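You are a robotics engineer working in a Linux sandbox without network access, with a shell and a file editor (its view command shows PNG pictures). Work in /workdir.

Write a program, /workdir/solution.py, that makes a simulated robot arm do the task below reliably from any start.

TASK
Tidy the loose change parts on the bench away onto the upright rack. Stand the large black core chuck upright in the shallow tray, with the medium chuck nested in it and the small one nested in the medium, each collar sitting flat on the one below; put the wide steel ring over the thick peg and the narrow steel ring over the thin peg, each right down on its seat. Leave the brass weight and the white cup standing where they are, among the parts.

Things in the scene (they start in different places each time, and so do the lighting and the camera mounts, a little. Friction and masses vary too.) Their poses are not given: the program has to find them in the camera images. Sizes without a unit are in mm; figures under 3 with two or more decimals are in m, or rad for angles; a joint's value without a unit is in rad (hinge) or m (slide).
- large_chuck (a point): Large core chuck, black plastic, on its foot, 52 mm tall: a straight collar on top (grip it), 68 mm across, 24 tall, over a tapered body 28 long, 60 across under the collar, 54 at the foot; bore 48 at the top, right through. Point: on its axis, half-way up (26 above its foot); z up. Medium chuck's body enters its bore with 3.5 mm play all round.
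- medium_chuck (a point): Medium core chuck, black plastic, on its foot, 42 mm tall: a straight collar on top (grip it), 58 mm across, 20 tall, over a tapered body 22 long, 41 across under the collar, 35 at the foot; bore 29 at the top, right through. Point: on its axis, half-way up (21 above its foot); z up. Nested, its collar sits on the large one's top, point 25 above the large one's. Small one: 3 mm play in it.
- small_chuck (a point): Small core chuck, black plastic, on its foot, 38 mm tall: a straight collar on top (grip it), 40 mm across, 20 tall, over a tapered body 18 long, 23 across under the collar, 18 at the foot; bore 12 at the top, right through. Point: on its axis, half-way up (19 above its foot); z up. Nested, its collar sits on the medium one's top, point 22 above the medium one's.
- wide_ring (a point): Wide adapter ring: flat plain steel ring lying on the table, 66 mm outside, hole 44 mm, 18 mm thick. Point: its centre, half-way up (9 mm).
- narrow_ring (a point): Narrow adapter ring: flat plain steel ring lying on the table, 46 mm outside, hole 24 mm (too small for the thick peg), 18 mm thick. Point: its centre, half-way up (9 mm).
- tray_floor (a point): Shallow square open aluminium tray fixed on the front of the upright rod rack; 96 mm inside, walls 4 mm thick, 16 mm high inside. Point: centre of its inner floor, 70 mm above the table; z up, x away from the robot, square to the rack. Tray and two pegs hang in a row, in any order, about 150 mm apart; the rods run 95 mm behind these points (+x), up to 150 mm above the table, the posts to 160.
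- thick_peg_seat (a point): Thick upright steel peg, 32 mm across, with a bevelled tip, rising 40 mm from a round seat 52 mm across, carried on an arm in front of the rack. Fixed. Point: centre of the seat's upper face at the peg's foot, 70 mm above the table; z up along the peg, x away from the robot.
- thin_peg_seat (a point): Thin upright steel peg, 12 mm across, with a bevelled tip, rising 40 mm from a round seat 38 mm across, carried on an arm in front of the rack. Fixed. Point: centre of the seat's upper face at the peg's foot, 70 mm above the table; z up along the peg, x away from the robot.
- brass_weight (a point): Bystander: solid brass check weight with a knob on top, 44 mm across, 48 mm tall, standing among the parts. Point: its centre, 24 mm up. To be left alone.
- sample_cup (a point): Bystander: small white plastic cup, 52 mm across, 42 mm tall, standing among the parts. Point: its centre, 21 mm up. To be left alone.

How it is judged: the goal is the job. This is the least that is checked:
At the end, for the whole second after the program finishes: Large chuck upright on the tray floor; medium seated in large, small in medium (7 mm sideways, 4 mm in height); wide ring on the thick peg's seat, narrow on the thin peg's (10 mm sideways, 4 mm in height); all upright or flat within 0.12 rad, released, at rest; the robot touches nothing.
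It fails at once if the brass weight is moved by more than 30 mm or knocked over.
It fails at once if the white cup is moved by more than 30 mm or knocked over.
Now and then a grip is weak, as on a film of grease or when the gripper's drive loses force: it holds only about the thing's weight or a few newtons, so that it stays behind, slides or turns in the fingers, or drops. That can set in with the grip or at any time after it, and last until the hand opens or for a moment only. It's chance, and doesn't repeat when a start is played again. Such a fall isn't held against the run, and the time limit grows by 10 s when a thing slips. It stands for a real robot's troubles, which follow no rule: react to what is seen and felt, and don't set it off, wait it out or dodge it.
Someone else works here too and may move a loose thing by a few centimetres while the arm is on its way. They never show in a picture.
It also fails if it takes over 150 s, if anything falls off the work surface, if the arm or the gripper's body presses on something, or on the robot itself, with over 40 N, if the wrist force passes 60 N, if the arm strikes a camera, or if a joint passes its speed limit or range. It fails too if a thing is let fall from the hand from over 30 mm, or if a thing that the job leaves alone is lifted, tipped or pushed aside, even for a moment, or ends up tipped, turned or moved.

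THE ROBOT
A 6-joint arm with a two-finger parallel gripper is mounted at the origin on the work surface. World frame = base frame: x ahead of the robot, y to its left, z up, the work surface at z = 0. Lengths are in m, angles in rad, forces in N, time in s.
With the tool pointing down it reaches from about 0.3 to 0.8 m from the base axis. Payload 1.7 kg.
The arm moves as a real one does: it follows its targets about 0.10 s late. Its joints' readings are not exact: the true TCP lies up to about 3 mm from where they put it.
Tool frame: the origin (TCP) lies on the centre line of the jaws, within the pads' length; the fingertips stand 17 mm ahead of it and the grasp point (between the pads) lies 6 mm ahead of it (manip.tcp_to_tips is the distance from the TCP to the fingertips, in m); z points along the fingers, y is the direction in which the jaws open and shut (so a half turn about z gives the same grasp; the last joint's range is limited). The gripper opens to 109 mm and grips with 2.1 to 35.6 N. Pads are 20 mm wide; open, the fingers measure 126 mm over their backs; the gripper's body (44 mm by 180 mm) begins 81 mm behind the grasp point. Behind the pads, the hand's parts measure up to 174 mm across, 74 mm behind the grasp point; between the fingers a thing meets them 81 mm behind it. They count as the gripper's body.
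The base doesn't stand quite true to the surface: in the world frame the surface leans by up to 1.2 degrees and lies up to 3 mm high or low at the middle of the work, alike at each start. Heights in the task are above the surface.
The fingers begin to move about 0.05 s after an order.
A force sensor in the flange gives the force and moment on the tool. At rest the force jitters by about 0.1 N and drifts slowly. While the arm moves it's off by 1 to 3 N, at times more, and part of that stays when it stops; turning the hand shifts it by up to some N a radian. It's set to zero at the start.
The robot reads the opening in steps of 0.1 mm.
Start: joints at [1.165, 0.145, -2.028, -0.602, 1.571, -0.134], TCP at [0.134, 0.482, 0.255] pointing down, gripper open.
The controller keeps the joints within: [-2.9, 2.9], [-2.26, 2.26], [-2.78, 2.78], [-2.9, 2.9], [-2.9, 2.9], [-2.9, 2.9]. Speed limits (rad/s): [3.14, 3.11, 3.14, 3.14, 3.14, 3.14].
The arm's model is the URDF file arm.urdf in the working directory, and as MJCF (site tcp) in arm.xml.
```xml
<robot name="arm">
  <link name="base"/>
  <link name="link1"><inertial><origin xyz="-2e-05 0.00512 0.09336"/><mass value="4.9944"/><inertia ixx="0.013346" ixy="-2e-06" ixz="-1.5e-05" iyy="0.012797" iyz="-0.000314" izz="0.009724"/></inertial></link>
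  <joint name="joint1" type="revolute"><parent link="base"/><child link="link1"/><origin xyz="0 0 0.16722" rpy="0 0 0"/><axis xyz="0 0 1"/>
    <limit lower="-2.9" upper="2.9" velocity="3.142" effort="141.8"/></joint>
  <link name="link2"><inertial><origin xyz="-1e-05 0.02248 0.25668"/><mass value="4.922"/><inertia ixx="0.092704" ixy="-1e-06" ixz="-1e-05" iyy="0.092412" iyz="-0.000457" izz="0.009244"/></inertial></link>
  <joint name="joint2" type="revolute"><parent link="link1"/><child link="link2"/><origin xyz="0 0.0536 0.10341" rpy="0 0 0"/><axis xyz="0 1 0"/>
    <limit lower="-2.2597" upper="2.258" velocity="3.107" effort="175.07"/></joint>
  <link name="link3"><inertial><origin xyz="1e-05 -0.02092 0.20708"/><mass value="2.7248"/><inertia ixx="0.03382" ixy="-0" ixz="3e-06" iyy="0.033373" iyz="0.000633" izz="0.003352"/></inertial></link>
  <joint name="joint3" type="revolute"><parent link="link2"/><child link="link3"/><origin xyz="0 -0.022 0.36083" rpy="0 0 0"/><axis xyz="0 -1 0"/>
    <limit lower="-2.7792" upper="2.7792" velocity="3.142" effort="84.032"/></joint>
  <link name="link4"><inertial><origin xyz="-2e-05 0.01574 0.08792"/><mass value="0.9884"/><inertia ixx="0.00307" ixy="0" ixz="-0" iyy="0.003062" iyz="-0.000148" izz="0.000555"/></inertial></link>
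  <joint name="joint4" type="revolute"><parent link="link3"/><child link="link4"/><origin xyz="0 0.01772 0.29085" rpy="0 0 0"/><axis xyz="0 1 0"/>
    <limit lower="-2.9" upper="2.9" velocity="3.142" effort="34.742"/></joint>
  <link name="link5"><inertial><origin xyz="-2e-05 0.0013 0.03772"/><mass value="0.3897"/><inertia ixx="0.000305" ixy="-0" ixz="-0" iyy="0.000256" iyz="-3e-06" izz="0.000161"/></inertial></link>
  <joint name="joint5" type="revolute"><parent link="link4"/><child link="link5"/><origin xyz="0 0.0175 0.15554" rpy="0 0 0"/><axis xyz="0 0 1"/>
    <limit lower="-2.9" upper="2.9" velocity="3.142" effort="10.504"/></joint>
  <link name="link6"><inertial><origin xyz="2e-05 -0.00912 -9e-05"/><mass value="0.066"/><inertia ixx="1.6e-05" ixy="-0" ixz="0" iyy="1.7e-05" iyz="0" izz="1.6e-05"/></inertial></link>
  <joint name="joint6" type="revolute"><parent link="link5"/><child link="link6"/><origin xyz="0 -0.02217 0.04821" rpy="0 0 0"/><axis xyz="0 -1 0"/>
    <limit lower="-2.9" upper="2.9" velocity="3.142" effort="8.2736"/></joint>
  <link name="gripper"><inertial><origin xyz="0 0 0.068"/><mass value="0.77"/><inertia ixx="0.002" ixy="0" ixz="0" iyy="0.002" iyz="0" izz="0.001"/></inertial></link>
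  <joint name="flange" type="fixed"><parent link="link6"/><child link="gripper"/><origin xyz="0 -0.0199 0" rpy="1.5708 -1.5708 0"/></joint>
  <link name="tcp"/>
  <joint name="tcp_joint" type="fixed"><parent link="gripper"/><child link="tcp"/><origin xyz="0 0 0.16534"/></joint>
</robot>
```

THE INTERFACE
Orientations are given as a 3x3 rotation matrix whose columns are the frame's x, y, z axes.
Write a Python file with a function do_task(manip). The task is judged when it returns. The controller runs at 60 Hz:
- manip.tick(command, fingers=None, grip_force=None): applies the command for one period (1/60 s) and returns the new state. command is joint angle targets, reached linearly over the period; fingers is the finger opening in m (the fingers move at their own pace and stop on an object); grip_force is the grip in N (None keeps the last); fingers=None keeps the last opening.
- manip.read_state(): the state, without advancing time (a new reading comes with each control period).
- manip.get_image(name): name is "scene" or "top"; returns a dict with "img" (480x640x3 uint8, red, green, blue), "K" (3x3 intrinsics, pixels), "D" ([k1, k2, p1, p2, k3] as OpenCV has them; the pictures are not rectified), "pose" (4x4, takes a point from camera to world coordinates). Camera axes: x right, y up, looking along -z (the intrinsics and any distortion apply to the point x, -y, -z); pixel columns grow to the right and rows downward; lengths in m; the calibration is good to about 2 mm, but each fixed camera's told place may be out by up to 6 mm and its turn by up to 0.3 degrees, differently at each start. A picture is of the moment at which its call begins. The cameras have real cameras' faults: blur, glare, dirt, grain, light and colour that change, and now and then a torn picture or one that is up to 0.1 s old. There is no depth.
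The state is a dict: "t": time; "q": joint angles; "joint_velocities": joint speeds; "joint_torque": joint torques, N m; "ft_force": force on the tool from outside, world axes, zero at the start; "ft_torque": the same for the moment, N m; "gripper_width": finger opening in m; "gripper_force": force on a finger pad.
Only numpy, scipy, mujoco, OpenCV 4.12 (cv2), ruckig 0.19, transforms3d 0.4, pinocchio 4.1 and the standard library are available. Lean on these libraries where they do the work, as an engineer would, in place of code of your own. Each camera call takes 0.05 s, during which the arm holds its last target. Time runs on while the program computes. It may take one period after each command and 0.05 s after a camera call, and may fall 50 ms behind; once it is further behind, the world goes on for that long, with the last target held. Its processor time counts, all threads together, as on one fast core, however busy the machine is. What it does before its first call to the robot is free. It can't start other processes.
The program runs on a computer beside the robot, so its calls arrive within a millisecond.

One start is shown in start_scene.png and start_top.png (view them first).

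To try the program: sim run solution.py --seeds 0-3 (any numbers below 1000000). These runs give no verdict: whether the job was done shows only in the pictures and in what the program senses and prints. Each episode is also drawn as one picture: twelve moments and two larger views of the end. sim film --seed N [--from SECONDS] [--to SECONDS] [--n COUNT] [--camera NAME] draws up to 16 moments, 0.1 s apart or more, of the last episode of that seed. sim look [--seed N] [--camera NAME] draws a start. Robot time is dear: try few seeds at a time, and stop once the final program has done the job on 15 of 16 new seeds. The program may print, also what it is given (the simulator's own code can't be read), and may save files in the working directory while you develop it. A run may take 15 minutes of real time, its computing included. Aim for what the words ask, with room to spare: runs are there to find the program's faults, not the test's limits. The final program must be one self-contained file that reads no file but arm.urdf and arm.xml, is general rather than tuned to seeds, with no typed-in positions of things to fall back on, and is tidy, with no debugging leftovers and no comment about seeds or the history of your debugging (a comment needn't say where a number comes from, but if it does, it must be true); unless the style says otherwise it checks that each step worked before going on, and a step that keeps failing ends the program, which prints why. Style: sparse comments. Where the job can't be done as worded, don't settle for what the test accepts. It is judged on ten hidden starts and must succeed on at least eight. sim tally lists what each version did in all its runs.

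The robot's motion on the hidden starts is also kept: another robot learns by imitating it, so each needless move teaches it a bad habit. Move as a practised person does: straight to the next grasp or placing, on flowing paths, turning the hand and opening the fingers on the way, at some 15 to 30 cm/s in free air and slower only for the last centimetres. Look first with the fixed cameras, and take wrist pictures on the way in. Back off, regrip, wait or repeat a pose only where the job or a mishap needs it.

```bash
cd /workdir; ls -la; cat arm.xml; sim --help; nproc
```

View /workdir/start_scene.png

View /workdir/start_top.png

```text
total 708
drwxr-xr-x  3 agent agent   4096 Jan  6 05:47 .
drwxr-xr-x 23 root  root    4096 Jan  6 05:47 ..
-rw-r--r--  1 agent agent   3046 Jan  1  1970 arm.urdf
-rw-r--r--  1 agent agent   2083 Jan  1  1970 arm.xml
drwxr-xr-x  2 agent agent   4096 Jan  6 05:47 pics
-rw-r--r--  1 agent agent 333134 Jan  1  1970 start_scene.png
-rw-r--r--  1 agent agent 364703 Jan  1  1970 start_top.png
<mujoco model="arm">
  <compiler angle="radian" eulerseq="XYZ"/>
  <worldbody>
    <body name="link1" pos="0 0 0.16722" euler="0 0 0">
      <joint name="joint1" axis="0 0 1" range="-2.9 2.9" armature="4.03"/>
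      <inertial pos="-2e-05 0.00512 0.09336" mass="4.9944" fullinertia="0.013346 0.012797 0.009724 -2e-06 -1.5e-05 -0.000314"/>
      <body name="link2" pos="0 0.0536 0.10341" euler="0 0 0">
        <joint name="joint2" axis="0 1 0" range="-2.2597 2.258" armature="6.58"/>
        <inertial pos="-1e-05 0.02248 0.25668" mass="4.922" fullinertia="0.092704 0.092412 0.009244 -1e-06 -1e-05 -0.000457"/>
        <body name="link3" pos="0 -0.022 0.36083" euler="0 0 0">
          <joint name="joint3" axis="0 -1 0" range="-2.7792 2.7792" armature="1.37"/>
          <inertial pos="1e-05 -0.02092 0.20708" mass="2.7248" fullinertia="0.03382 0.033373 0.003352 -0 3e-06 0.000633"/>
          <body name="link4" pos="0 0.01772 0.29085" euler="0 0 0">
            <joint name="joint4" axis="0 1 0" range="-2.9 2.9" armature="0.226"/>
            <inertial pos="-2e-05 0.01574 0.08792" mass="0.9884" fullinertia="0.00307 0.003062 0.000555 0 -0 -0.000148"/>
            <body name="link5" pos="0 0.0175 0.15554" euler="0 0 0">
              <joint name="joint5" axis="0 0 1" range="-2.9 2.9" armature="0.0662"/>
              <inertial pos="-2e-05 0.0013 0.03772" mass="0.3897" fullinertia="0.000305 0.000256 0.000161 -0 -0 -3e-06"/>
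              <body name="link6" pos="0 -0.02217 0.04821" euler="0 0 0">
                <joint name="joint6" axis="0 -1 0" range="-2.9 2.9" armature="0.0197"/>
                <inertial pos="2e-05 -0.00912 -9e-05" mass="0.066" fullinertia="1.6e-05 1.7e-05 1.6e-05 -0 0 0"/>
                <body name="gripper" pos="0 -0.0199 0" euler="1.5708 -1.5708 0">
                  <inertial pos="0 0 0.068" mass="0.77" diaginertia="0.002 0.002 0.001"/>
                  <site name="tcp" pos="0 0 0.16534"/>
                </body>
              </body>
            </body>
          </body>
        </body>
      </body>
    </body>
  </worldbody>
</mujoco>usage: sim [-h] {run,look,film,tally} ...

positional arguments:
  {run,look,film,tally}

options:
  -h, --help            show this help message and exit
4
```

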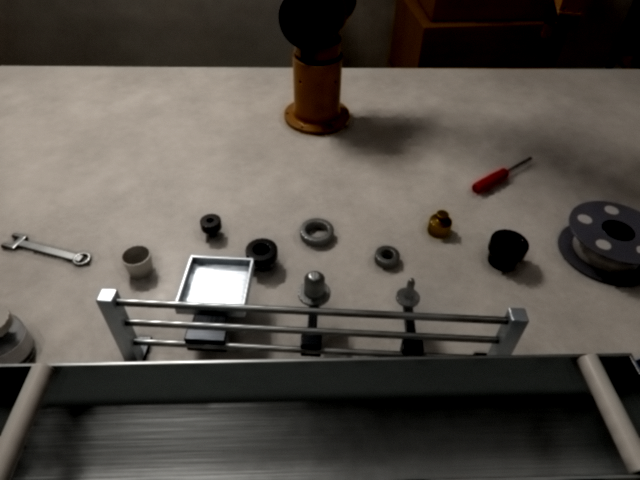

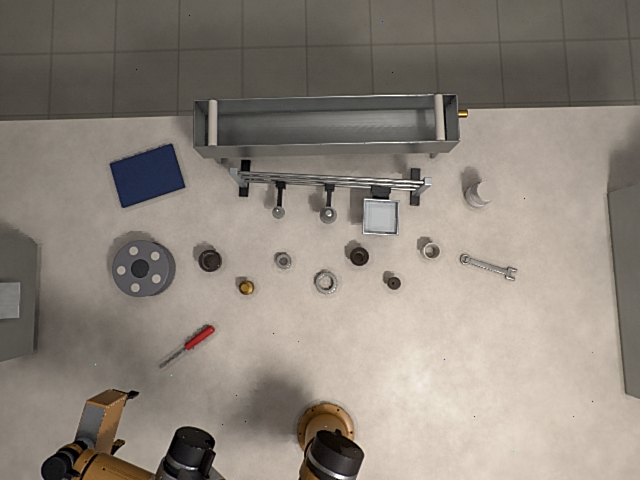

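```bash
cd /workdir; for c in run look film tally; do sim $c --help; done; ls pics; sim tally; python -c "import sys,matplotlib; print(sys.version)"; python -V; pip list 2>/dev/null | head -50
```

```text
usage: sim run [-h] [--seeds SEEDS] [--film] program

positional arguments:
  program

options:
  -h, --help     show this help message and exit
  --seeds SEEDS
  --film
usage: sim look [-h] [--seed SEED] [--camera CAMERA]

options:
  -h, --help       show this help message and exit
  --seed SEED
  --camera CAMERA
usage: sim film [-h] [--seed SEED] [--from START] [--to STOP] [--n N]
                [--camera CAMERA]

options:
  -h, --help       show this help message and exit
  --seed SEED
  --from START
  --to STOP
  --n N
  --camera CAMERA
usage: sim tally [-h] [program]

positional arguments:
  program

options:
  -h, --help  show this help message and exit
no runs yet
Python 3.13.15
Traceback (most recent call last):
  File "<string>", line 1, in <module>
    import sys,matplotlib; print(sys.version)
    ^^^^^^^^^^^^^^^^^^^^^
ModuleNotFoundError: No module named 'matplotlib'
```

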